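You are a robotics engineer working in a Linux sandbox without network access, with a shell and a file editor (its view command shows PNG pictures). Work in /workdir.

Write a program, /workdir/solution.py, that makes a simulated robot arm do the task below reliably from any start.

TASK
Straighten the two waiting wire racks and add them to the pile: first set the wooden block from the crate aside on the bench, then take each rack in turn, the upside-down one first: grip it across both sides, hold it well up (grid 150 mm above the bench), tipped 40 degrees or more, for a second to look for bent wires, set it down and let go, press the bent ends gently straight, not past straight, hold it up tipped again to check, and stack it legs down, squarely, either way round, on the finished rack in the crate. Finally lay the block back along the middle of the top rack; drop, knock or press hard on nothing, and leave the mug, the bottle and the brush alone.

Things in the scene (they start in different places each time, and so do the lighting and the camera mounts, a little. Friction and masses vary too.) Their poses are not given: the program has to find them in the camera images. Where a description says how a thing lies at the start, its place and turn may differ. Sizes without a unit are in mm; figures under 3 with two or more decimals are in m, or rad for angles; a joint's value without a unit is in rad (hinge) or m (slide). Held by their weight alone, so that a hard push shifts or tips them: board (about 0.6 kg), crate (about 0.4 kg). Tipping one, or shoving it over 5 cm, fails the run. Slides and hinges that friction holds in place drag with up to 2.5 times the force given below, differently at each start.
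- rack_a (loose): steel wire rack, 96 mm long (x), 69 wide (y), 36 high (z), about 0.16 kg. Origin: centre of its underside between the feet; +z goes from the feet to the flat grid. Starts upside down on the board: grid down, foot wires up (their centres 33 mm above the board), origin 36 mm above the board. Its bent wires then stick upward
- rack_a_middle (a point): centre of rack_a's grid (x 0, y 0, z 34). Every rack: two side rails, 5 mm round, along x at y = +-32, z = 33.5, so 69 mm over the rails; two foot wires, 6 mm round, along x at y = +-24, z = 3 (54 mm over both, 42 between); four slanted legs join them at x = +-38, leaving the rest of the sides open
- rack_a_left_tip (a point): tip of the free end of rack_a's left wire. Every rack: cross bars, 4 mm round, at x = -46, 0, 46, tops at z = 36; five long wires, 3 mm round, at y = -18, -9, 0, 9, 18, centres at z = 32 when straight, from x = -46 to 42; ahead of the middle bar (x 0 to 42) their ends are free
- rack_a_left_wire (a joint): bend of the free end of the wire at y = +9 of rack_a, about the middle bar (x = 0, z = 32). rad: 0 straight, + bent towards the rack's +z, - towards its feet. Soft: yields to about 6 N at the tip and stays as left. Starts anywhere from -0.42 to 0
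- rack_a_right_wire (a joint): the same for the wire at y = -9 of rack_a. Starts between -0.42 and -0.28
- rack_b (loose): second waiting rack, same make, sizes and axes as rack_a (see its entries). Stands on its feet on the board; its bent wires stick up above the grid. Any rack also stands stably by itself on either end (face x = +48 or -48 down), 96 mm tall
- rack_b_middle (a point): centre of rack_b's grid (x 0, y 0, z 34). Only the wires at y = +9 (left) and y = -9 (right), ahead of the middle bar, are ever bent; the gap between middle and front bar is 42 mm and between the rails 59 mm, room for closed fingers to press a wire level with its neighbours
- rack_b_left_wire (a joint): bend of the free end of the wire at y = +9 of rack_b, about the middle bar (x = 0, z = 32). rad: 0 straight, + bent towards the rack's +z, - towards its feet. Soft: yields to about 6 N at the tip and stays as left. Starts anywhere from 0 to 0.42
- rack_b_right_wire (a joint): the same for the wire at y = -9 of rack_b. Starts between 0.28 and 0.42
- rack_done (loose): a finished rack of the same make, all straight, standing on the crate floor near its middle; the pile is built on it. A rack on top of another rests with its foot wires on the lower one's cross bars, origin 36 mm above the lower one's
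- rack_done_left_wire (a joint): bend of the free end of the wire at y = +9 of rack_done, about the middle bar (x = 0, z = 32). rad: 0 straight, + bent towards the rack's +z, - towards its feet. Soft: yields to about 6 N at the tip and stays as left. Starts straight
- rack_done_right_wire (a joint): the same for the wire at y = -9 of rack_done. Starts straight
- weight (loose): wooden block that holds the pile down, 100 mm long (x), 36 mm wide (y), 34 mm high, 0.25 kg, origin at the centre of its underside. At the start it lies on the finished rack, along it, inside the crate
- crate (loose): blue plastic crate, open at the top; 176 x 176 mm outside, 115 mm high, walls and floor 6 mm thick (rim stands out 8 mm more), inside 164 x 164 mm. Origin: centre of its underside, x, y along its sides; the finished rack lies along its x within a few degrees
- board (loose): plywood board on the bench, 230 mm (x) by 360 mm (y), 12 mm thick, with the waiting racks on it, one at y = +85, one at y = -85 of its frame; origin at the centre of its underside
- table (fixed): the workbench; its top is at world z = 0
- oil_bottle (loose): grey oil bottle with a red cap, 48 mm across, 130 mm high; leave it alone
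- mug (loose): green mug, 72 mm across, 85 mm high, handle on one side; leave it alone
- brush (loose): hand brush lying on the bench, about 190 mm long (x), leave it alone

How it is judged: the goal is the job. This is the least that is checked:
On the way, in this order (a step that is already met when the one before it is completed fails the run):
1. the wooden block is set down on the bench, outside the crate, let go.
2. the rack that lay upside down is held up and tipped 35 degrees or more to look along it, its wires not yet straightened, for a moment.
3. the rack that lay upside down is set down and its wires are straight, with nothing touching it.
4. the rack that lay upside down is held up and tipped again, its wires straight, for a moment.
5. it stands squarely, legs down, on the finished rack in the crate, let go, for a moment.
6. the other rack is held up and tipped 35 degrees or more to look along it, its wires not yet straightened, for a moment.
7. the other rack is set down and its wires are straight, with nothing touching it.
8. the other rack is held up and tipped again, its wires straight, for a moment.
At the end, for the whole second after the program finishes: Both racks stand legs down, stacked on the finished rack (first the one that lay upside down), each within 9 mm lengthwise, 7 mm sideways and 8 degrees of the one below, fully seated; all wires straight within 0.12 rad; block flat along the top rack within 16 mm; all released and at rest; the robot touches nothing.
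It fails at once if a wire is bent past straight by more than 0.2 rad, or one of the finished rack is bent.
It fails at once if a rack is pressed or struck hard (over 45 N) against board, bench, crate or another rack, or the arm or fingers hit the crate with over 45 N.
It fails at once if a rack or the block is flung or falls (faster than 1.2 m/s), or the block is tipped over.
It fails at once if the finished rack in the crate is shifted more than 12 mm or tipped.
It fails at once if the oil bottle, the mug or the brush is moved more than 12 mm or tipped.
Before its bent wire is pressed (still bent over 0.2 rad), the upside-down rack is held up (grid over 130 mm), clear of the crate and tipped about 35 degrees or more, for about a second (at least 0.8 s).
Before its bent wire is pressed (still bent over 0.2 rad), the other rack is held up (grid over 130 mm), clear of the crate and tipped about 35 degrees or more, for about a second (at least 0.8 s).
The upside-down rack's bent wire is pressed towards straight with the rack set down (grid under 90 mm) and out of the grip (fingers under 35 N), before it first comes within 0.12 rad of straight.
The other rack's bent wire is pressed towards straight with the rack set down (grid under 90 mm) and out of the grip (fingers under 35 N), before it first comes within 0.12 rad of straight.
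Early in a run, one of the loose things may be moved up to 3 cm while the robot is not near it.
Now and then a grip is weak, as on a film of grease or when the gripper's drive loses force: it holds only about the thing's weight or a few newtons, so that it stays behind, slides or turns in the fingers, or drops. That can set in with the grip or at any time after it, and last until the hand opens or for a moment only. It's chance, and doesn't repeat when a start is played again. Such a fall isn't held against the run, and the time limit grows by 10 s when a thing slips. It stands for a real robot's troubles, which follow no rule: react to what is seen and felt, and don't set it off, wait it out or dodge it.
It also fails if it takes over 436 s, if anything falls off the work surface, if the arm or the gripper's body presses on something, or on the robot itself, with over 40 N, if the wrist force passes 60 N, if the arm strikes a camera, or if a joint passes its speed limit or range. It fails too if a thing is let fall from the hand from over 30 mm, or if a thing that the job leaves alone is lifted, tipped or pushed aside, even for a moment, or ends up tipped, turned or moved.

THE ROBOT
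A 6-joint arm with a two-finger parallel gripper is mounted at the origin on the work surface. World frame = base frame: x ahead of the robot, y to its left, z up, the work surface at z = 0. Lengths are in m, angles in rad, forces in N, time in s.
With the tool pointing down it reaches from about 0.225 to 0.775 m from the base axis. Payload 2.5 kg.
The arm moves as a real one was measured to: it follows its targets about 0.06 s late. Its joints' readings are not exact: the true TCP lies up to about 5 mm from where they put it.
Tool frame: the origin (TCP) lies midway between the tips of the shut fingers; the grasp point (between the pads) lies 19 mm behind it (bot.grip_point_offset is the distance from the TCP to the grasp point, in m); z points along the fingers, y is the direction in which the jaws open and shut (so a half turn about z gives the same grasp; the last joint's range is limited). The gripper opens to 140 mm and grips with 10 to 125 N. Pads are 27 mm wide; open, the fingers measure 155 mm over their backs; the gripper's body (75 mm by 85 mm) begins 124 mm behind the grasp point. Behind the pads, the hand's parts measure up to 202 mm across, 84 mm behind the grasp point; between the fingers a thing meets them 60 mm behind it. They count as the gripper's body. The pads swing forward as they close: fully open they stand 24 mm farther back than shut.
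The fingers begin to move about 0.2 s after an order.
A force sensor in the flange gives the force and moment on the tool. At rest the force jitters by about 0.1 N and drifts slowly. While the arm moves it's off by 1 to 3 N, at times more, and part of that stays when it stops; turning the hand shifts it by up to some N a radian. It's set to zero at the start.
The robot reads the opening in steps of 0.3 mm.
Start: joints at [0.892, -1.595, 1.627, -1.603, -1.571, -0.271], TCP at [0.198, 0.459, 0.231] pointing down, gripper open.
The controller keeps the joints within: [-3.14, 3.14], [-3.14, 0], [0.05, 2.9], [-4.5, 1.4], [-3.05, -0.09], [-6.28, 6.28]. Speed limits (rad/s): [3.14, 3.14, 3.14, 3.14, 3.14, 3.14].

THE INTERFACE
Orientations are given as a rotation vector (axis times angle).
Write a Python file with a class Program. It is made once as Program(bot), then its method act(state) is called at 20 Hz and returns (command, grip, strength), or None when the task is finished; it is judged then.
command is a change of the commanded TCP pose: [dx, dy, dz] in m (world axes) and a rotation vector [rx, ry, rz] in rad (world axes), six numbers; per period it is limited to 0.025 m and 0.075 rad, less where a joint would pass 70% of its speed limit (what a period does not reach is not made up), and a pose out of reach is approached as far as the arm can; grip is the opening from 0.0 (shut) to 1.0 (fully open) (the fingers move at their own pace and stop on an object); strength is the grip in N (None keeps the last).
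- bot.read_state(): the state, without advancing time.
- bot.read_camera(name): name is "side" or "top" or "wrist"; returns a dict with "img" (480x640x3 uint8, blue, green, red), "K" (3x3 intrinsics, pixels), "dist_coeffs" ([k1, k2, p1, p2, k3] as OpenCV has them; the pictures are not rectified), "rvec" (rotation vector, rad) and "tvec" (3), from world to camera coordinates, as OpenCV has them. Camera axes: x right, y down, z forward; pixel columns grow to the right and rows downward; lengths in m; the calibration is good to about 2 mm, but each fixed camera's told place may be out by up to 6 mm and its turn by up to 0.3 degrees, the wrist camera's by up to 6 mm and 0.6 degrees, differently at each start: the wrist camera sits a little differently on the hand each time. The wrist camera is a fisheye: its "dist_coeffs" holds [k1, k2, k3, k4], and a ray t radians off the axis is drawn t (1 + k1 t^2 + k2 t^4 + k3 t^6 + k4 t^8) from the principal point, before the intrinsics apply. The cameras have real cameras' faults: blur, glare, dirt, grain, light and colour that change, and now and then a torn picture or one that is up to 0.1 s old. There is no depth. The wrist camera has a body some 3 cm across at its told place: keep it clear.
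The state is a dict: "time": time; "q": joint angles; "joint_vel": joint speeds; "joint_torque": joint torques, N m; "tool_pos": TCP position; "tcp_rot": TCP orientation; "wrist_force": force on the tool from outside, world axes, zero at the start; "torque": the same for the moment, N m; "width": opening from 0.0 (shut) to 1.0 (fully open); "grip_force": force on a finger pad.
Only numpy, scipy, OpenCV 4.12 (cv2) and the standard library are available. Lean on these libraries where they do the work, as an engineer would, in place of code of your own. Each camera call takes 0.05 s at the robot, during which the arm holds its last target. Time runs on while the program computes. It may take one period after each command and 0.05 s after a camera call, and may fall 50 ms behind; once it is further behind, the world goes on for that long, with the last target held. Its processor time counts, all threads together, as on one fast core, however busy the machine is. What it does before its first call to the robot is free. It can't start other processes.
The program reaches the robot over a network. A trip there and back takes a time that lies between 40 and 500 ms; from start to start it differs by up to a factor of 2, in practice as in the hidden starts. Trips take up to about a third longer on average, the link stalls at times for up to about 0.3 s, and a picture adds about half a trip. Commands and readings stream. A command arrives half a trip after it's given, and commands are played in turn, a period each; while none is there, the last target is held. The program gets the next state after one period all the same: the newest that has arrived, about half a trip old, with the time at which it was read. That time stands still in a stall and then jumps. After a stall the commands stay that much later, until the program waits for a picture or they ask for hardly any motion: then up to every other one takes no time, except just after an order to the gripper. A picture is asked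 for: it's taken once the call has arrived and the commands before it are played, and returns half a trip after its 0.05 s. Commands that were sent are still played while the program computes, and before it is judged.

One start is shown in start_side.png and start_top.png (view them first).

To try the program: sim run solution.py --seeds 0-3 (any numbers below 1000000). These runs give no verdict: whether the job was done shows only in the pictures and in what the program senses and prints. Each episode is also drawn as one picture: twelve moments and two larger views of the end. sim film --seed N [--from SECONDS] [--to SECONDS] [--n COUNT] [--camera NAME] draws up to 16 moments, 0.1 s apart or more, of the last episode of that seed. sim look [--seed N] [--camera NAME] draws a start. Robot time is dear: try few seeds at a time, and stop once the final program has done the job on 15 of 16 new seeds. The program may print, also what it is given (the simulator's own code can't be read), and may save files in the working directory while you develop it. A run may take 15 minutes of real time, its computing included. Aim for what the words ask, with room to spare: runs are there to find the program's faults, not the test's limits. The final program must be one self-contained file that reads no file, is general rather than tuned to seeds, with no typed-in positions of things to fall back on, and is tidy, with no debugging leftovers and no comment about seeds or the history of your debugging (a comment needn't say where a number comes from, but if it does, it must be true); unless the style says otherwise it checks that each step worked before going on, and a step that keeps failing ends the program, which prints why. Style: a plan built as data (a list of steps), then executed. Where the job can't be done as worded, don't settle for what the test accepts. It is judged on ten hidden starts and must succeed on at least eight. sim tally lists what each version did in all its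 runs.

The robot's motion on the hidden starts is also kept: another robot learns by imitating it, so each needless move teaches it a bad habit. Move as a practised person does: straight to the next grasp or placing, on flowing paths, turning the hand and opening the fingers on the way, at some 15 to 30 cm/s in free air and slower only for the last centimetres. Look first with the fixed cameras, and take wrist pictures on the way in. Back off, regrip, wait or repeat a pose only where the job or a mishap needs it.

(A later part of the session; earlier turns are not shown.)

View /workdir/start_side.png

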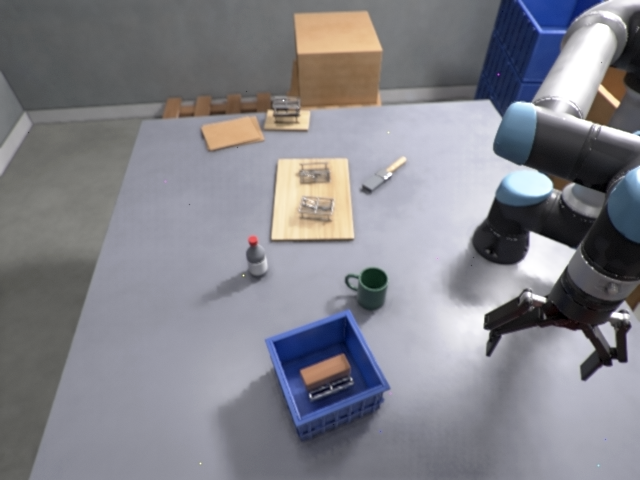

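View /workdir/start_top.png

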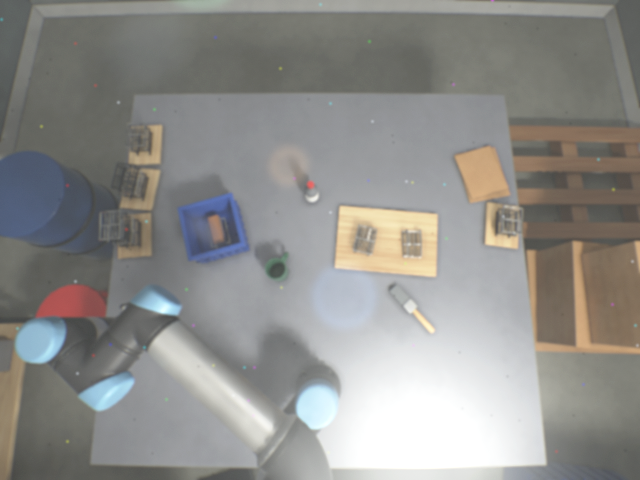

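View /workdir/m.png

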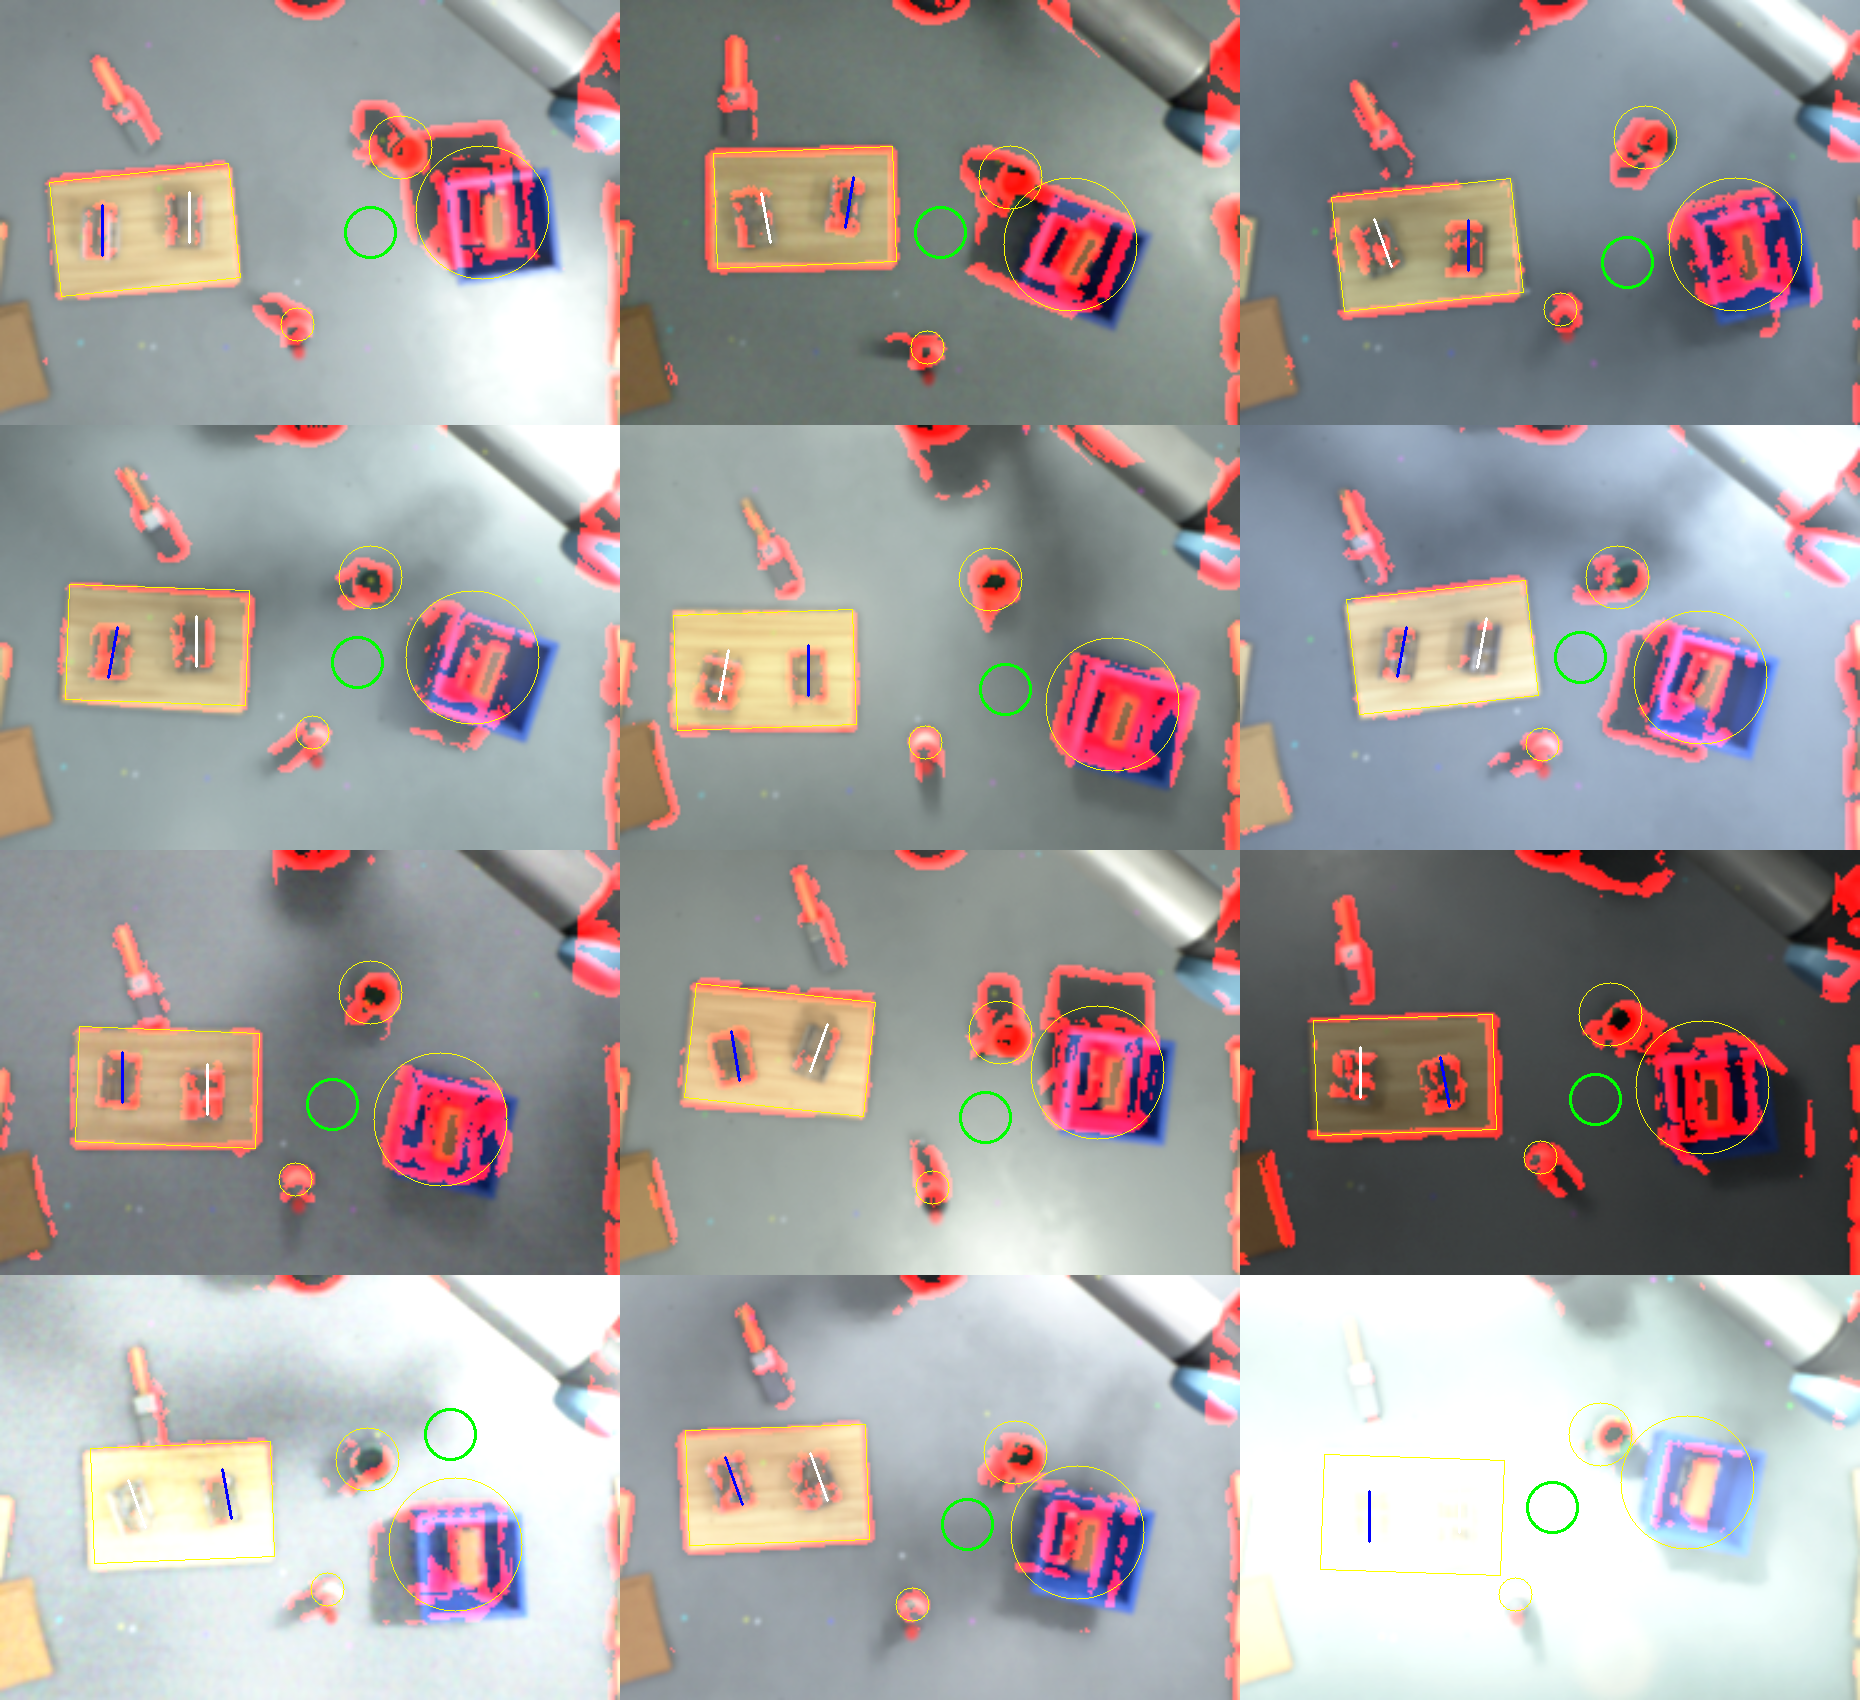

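```bash
cd /workdir; cat > dev/tail.py <<'E'

import pickle,time as _time
np.set_printoptions(precision=2,suppress=True,linewidth=200)
LOG=[];SEEN=[];SHOTS=[]
_pi=Picture.__init__
def _pinit(s,shot,fisheye=False):
    _pi(s,shot,fisheye); s.idx=len(SHOTS); SHOTS.append(shot)
Picture.__init__=_pinit
def _trace(s,tag,*a):
    t='%5.1f'%s.arm.state['time']
    if tag in('measure','hunt','held'):
        th,pic,patch,solids,T,m=a[:6]
        SEEN.append(dict(tag=tag,name=th.name,t=t,idx=pic.idx,camT=pic.T,hand=pic.hand,hidden=pic.hidden,solids=solids,T=T,m=m,c=apply(T,th.middle),valid=patch.valid,prior=th.T.copy()))
        if tag=='held':
            d=(apply(a[6],th.middle)-apply(a[7],th.middle))*1e3
            print(t,tag,th.name,'m %.2f'%m,'d',d,'ang %.1f'%np.degrees(angle_between(a[6],a[7])))
        else: print(t,tag,th.name,face_of(T),'m %.2f'%m,apply(T,th.middle)*1e3,'d',(apply(T,th.middle)-th.centre())*1e3,'ang %.1f'%np.degrees(angle_between(T,th.T)))
    else: print(t,tag,*[x.name if isinstance(x,Thing) else (round(float(x),2) if isinstance(x,float) else x) for x in a])
Cell.trace=_trace
_P=Program
class Program(_P):
    def act(s,st):
        if not LOG: s.id='%d'%(_time.time()*1000%1e9); print('id',s.id)
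        try: r=super().act(st)
        except Exception:
            import traceback;print(traceback.format_exc());r=None
        LOG.append((st,r))
        if r is None: pickle.dump((SHOTS,SEEN,LOG),open('/workdir/data/run_%s.pkl'%s.id,'wb'))
        return r
E
cat > dev/build.sh <<'E'
cd /workdir; cat src/*.py > dev/core.py; cat dev/core.py dev/tail.py > dev/run.py
E
cat > dev/show.py <<'E'
import sys,pickle
exec(open('/workdir/dev/core.py').read())
out=[]
for id in sys.argv[1].split(','):
  SH,SE,LOG=pickle.load(open(f'data/run_{id}.pkl','rb'))
  lo,hi=(float(sys.argv[2]),float(sys.argv[3])) if len(sys.argv)>2 else (0,999)
  for e in SE:
    if not lo<=float(e['t'])<=hi or (len(sys.argv)>4 and e['tag']!=sys.argv[4]):continue
    pic=Picture(SH[e['idx']],True);pic.T=e['camT'];pic.hidden=e['hidden'];p=Patch(pic,e['c'],.09,.6*MM)
    steps=np.arange(-p.mid,p.mid+1)*p.pixel
    I=np.exp(np.nan_to_num(pic.sample(e['c']+steps[None,:,None]*p.frame[:3,0]+steps[:,None,None]*p.frame[:3,1])));I=np.clip(I/np.percentile(I,99)*255,0,255).astype('u1')
    M=p.draw(e['solids'])>.5;E=M^ndimage.binary_erosion(M);I[E]=I[E]*.5+np.array((0,0,127));I[p.valid^ndimage.binary_erosion(p.valid)]=(0,255,0)
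    cv2.putText(I,f"{e['t']} {e['tag']} {e['name'][:8]} {e['m']:.2f}",(2,14),0,.5,(0,255,255),1);out.append(I)
while len(out)%6: out.append(out[0]*0)
cv2.imwrite('m.png',np.vstack([np.hstack(out[i:i+6]) for i in range(0,len(out),6)]))
E
sh dev/build.sh; time sim run dev/run.py --seeds 0
```

```text
seed 0: ran (99.52 s, 0.97 s of it while the program computed)
  peaks (forces smoothed over 0.04 s; joint_speed as a share of its limit): {'wrist_N': 24.27, 'joint_speed': 0.51}
  printed:
    id 224808960
      0.0 s  done: survey the bench
      4.1 measure block feet m 0.90 [521.04 326.87  57.76] d [ 6.04  1.87 -1.24] ang 4.5
      4.1 measure finished rack feet m 0.88 [520.98 324.6   26.46] d [-0.06 -2.27  3.7 ] ang 4.4
      9.7 touch block -1.25 False True
     10.0 s  done: set the block aside
     12.7 measure upside-down rack grid m 0.85 [ 496.61 -398.64   29.75] d [-8.35 -4.39 -0.25] ang 3.0
     12.7 front upside-down rack [(array([-0.  , -0.36]), np.float64(0.8734359741210938)), (array([-0.  , -0.04]), np.float64(0.84536212682724))] (np.True_, np.True_)
     16.4 held upside-down rack m 0.77 d [ 0.27  0.59 -3.28] ang 0.7
     17.3 s  done: inspect the upside-down rack
     19.1 touch upside-down rack 3.43 False True
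     20.8 measure upside-down rack grid m 0.87 [ 496.78 -398.39   30.88] d [ 0.16  0.25 -2.12] ang 0.6
     28.0 press 1 13.65 18.89 0.45 True
     31.2 press 0 -0.24 13.28 0.76 True
     33.4 measure upside-down rack grid m 0.89 [ 496.67 -397.72   28.49] d [-0.11  0.67 -2.39] ang 0.4
     33.4 wires upside-down rack [-0.04 -0.  ] [-0. -0.]
     33.4 s  done: straighten the upside-down rack
     36.9 held upside-down rack m 0.90 d [ 0.9   0.01 -1.63] ang 0.4
     37.8 wires upside-down rack [-0.08 -0.  ] [-0.   -0.01]
     37.8 s  done: check the upside-down rack
     39.6 touch upside-down rack 3.63 False True
     42.9 measure upside-down rack front m 0.73 [ 491.98 -396.66   60.99] d [-4.64  1.98 -2.01] ang 0.5
     48.0 held upside-down rack m 0.52 d [1.14 0.34 0.25] ang 0.4
     48.0 measure finished rack feet m 0.47 [521.56 322.76  28.42] d [ 0.58 -1.83  1.97] ang 0.1
     51.2 touch upside-down rack -1.38 False True
     53.4 measure upside-down rack feet m 0.65 [519.32 324.88  62.31] d [-2.24  2.12 -0.73] ang 0.2
     53.4 seat upside-down rack [2.77 1.37 0.21 2.11 0.  ]
     53.4 s  done: stack the upside-down rack
     56.2 measure upright rack feet m 0.79 [ 474.7  -231.32   29.44] d [-7.83 -4.31 -0.56] ang 0.7
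     56.2 front upright rack [(array([0.08, 0.44]), np.float64(0.856682538986206)), (array([ 0.  , -0.04]), np.float64(0.7849841117858887))] (np.True_, np.True_)
     60.1 held upright rack m 0.79 d [-0.01  0.05 -1.48] ang 0.6
     61.0 s  done: inspect the upright rack
     63.6 touch upright rack 1.18 False True
     65.4 measure upright rack feet m 0.85 [ 475.14 -231.58   30.74] d [ 0.44 -0.26 -0.44] ang 0.4
     70.1 press 1 12.91 18.12 0.04 True
     72.8 press 0 8.0 9.4 0.79 True
     74.7 measure upright rack feet m 0.86 [ 474.03 -232.64   30.7 ] d [-1.1  -1.06 -0.04] ang 0.5
     74.7 wires upright rack [-0.04 -0.04] [-0.01 -0.  ]
     74.7 s  done: straighten the upright rack
     78.1 held upright rack m 0.79 d [ 0.07 -0.04 -0.25] ang 0.3
     79.2 wires upright rack [0. 0.] [-0.02 -0.  ]
     79.2 s  done: check the upright rack
     82.0 held upright rack m 0.64 d [ 1.73  0.08 -2.74] ang 1.3
     82.0 measure upside-down rack feet m 0.75 [518.97 325.94  62.  ] d [-0.35  1.06 -0.31] ang 0.1
     84.1 touch upright rack 1.62 False True
     85.8 measure upright rack feet m 0.75 [518.51 326.78 100.99] d [-0.46  0.83  1.37] ang 0.1
     85.8 seat upright rack [0.69 0.65 0.1  2.99 0.  ]
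     85.8 s  done: stack the upright rack
     87.9 measure block feet m 0.92 [526.02  94.7   15.28] d [ 1.02 -0.3  -0.47] ang 0.0
     92.0 held block m 0.87 d [-1.78 -0.11  1.28] ang 1.1
     92.0 measure upright rack feet m 0.71 [518.13 327.03  99.06] d [-0.38  0.25 -1.93] ang 0.3
     96.2 touch block -6.31 False True
     98.0 measure block feet m 0.86 [520.68 325.98 130.27] d [ 2.55 -1.05 -0.8 ] ang 0.3
     98.0 seat block [2.75 0.22 0.29 3.8  0.  ]
     98.0 s  done: lay the block back
seed 0 drawn, picture: /workdir/pics/film_17_0.png
1 run

real	2m12.762s
user	0m0.026s
sys	0m0.008s
```

View /workdir/pics/film_17_0.png

```bash
cd /workdir; python3 dev/show.py 224808960
```

View /workdir/m.png

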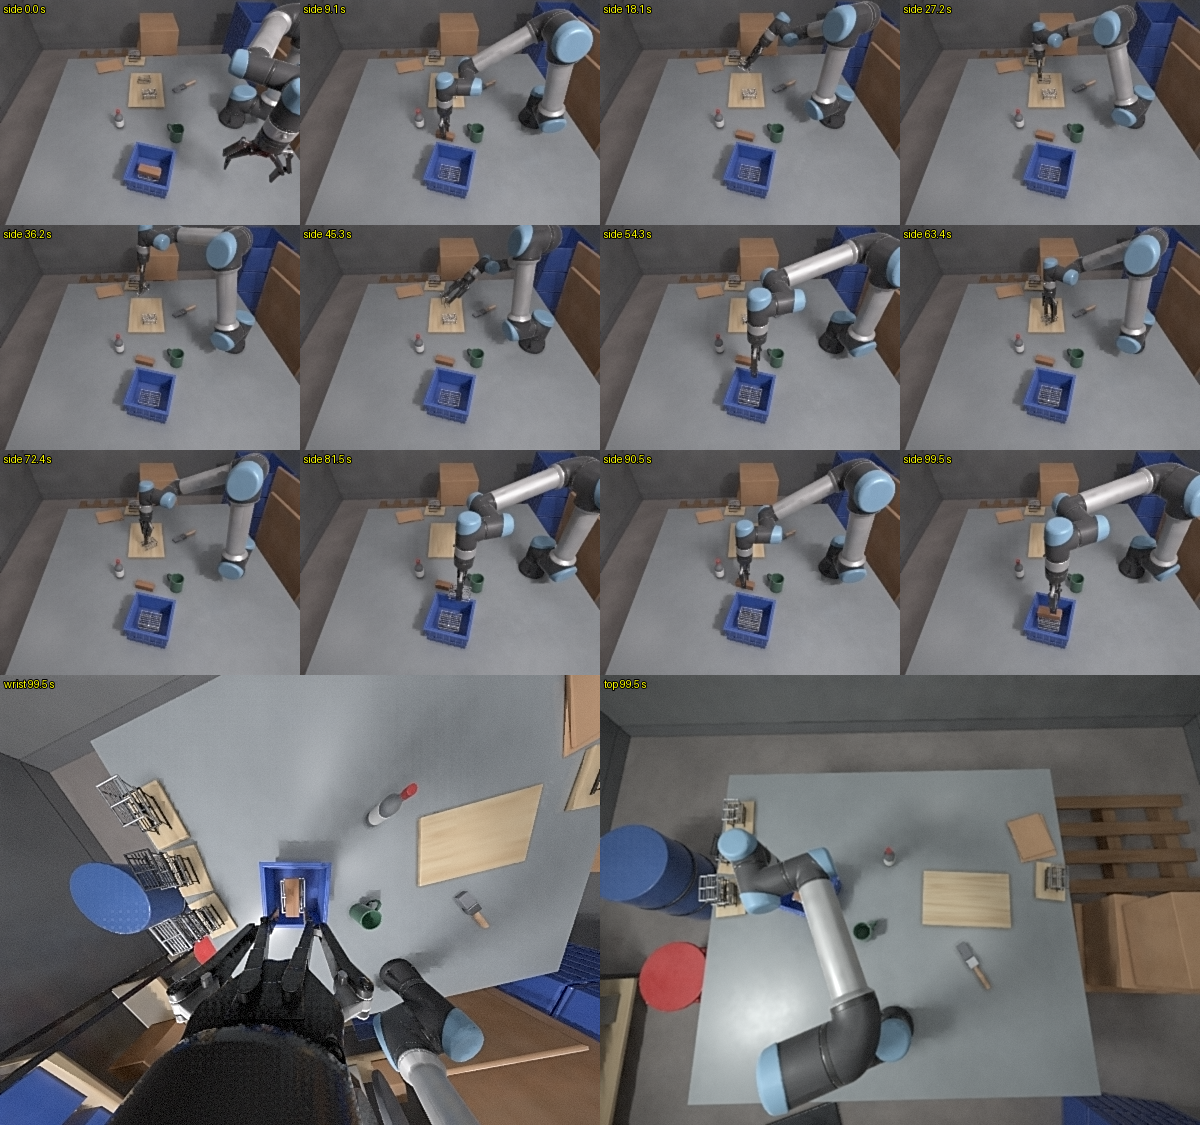

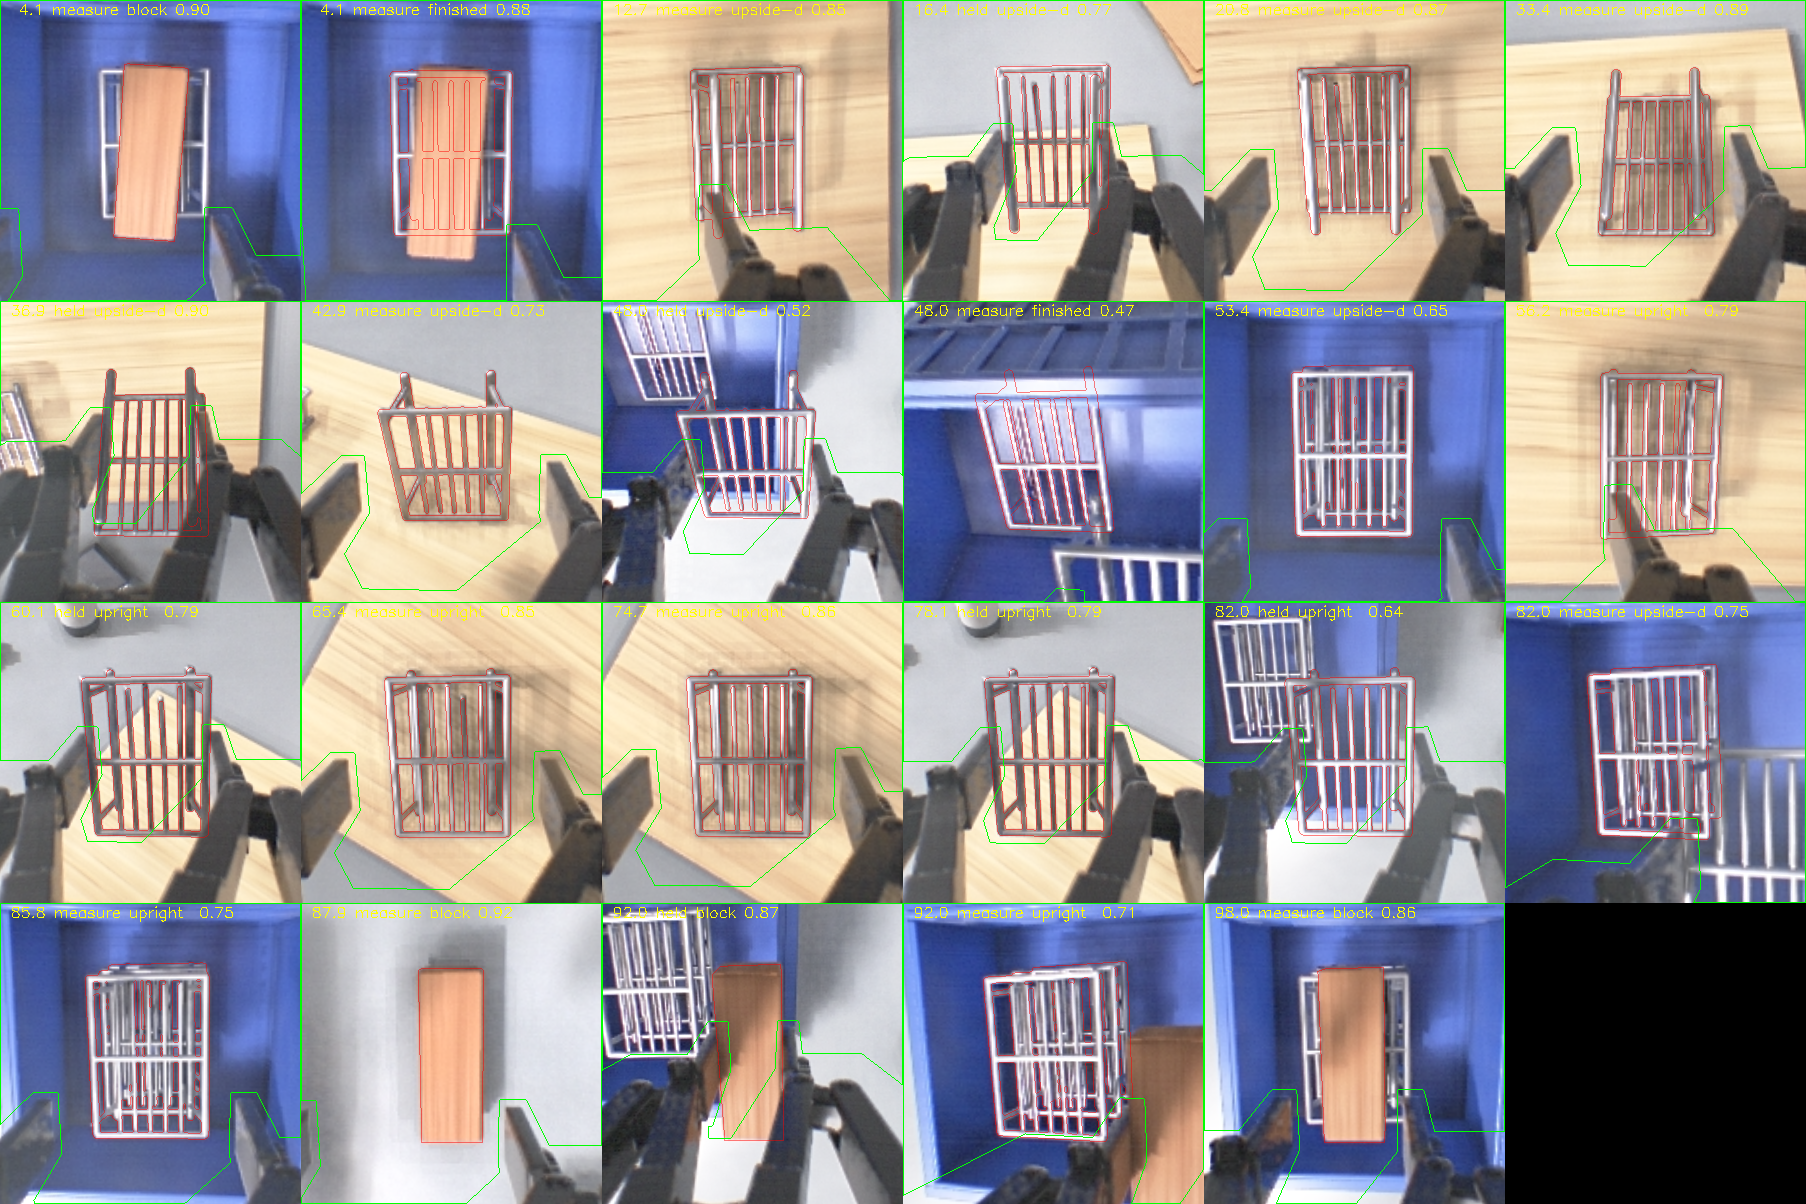

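```bash
cd /workdir; python3 -c "import matplotlib" ; cat > dev/plot.py <<'E'
import sys,pickle,numpy as np,cv2
from scipy.spatial.transform import Rotation as R
SH,SE,LOG=pickle.load(open(f'data/run_{sys.argv[1]}.pkl','rb'))
t=np.array([s['time'] for s,_ in LOG]);P=np.array([s['tool_pos'] for s,_ in LOG]);F=np.array([s['wrist_force'] for s,_ in LOG])
W=np.array([s['width'] for s,_ in LOG])*140;G=np.array([s['grip_force'] for s,_ in LOG]);Rm=R.from_rotvec([s['tcp_rot'] for s,_ in LOG]).as_matrix()
lo,hi=(float(sys.argv[2]),float(sys.argv[3])) if len(sys.argv)>2 else (0,t[-1])
v=np.r_[0,0,np.linalg.norm(P[2:]-P[:-2],axis=1)/np.maximum(t[2:]-t[:-2],.02)]
I=np.full((1000,1900,3),255,'u1');X=(t-lo)/(hi-lo)*1850+40
def panel(k,series,a,b,step):
    Y=lambda y:k*250+240-(np.clip(y,a,b)-a)/(b-a)*230
    for y in np.arange(a,b+1e-9,step): cv2.line(I,(40,int(Y(y))),(1900,int(Y(y))),(225,)*3);cv2.putText(I,'%g'%y,(0,int(Y(y))+4),0,.4,(0,0,0))
    for n,(name,y,c) in enumerate(series): cv2.polylines(I,[np.c_[X,Y(y)].astype('i4')],False,c,1,cv2.LINE_AA);cv2.putText(I,name,(50+n*120,k*250+22),0,.5,c)
for s in np.arange(np.ceil(lo),hi,1 if hi-lo<45 else 5):x=int((s-lo)/(hi-lo)*1850+40);cv2.line(I,(x,0),(x,1000),(225,)*3);cv2.putText(I,'%d'%s,(x,997),0,.4,(0,0,0))
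panel(0,[('z',P[:,2]*1e3,(200,0,0)),('width',W,(0,150,0))],0,240,20)
panel(1,[('speed',v*1e3,(200,0,0)),('x-300',P[:,0]*1e3-300,(0,0,200)),('y/3+200',P[:,1]*333+200,(0,150,0))],0,400,50)
panel(2,[('Fz',F[:,2],(200,0,0)),('|Fxy|',np.hypot(F[:,0],F[:,1]),(0,0,200)),('grip',G,(0,150,0))],-5,40,5)
panel(3,[('pitch',np.degrees(np.arcsin(Rm[:,2,0])),(200,0,0)),('yaw',np.degrees(np.arctan2(Rm[:,0,1],-Rm[:,1,1])),(0,0,200))],-120,120,30)
cv2.imwrite('p.png',I)
E
python3 dev/plot.py 224808960 0 44; cp p.png p1.png; python3 dev/plot.py 224808960 44 100
```

View /workdir/p1.png

View /workdir/p.png

```text
Traceback (most recent call last):
  File "<string>", line 1, in <module>
    import matplotlib
ModuleNotFoundError: No module named 'matplotlib'
```

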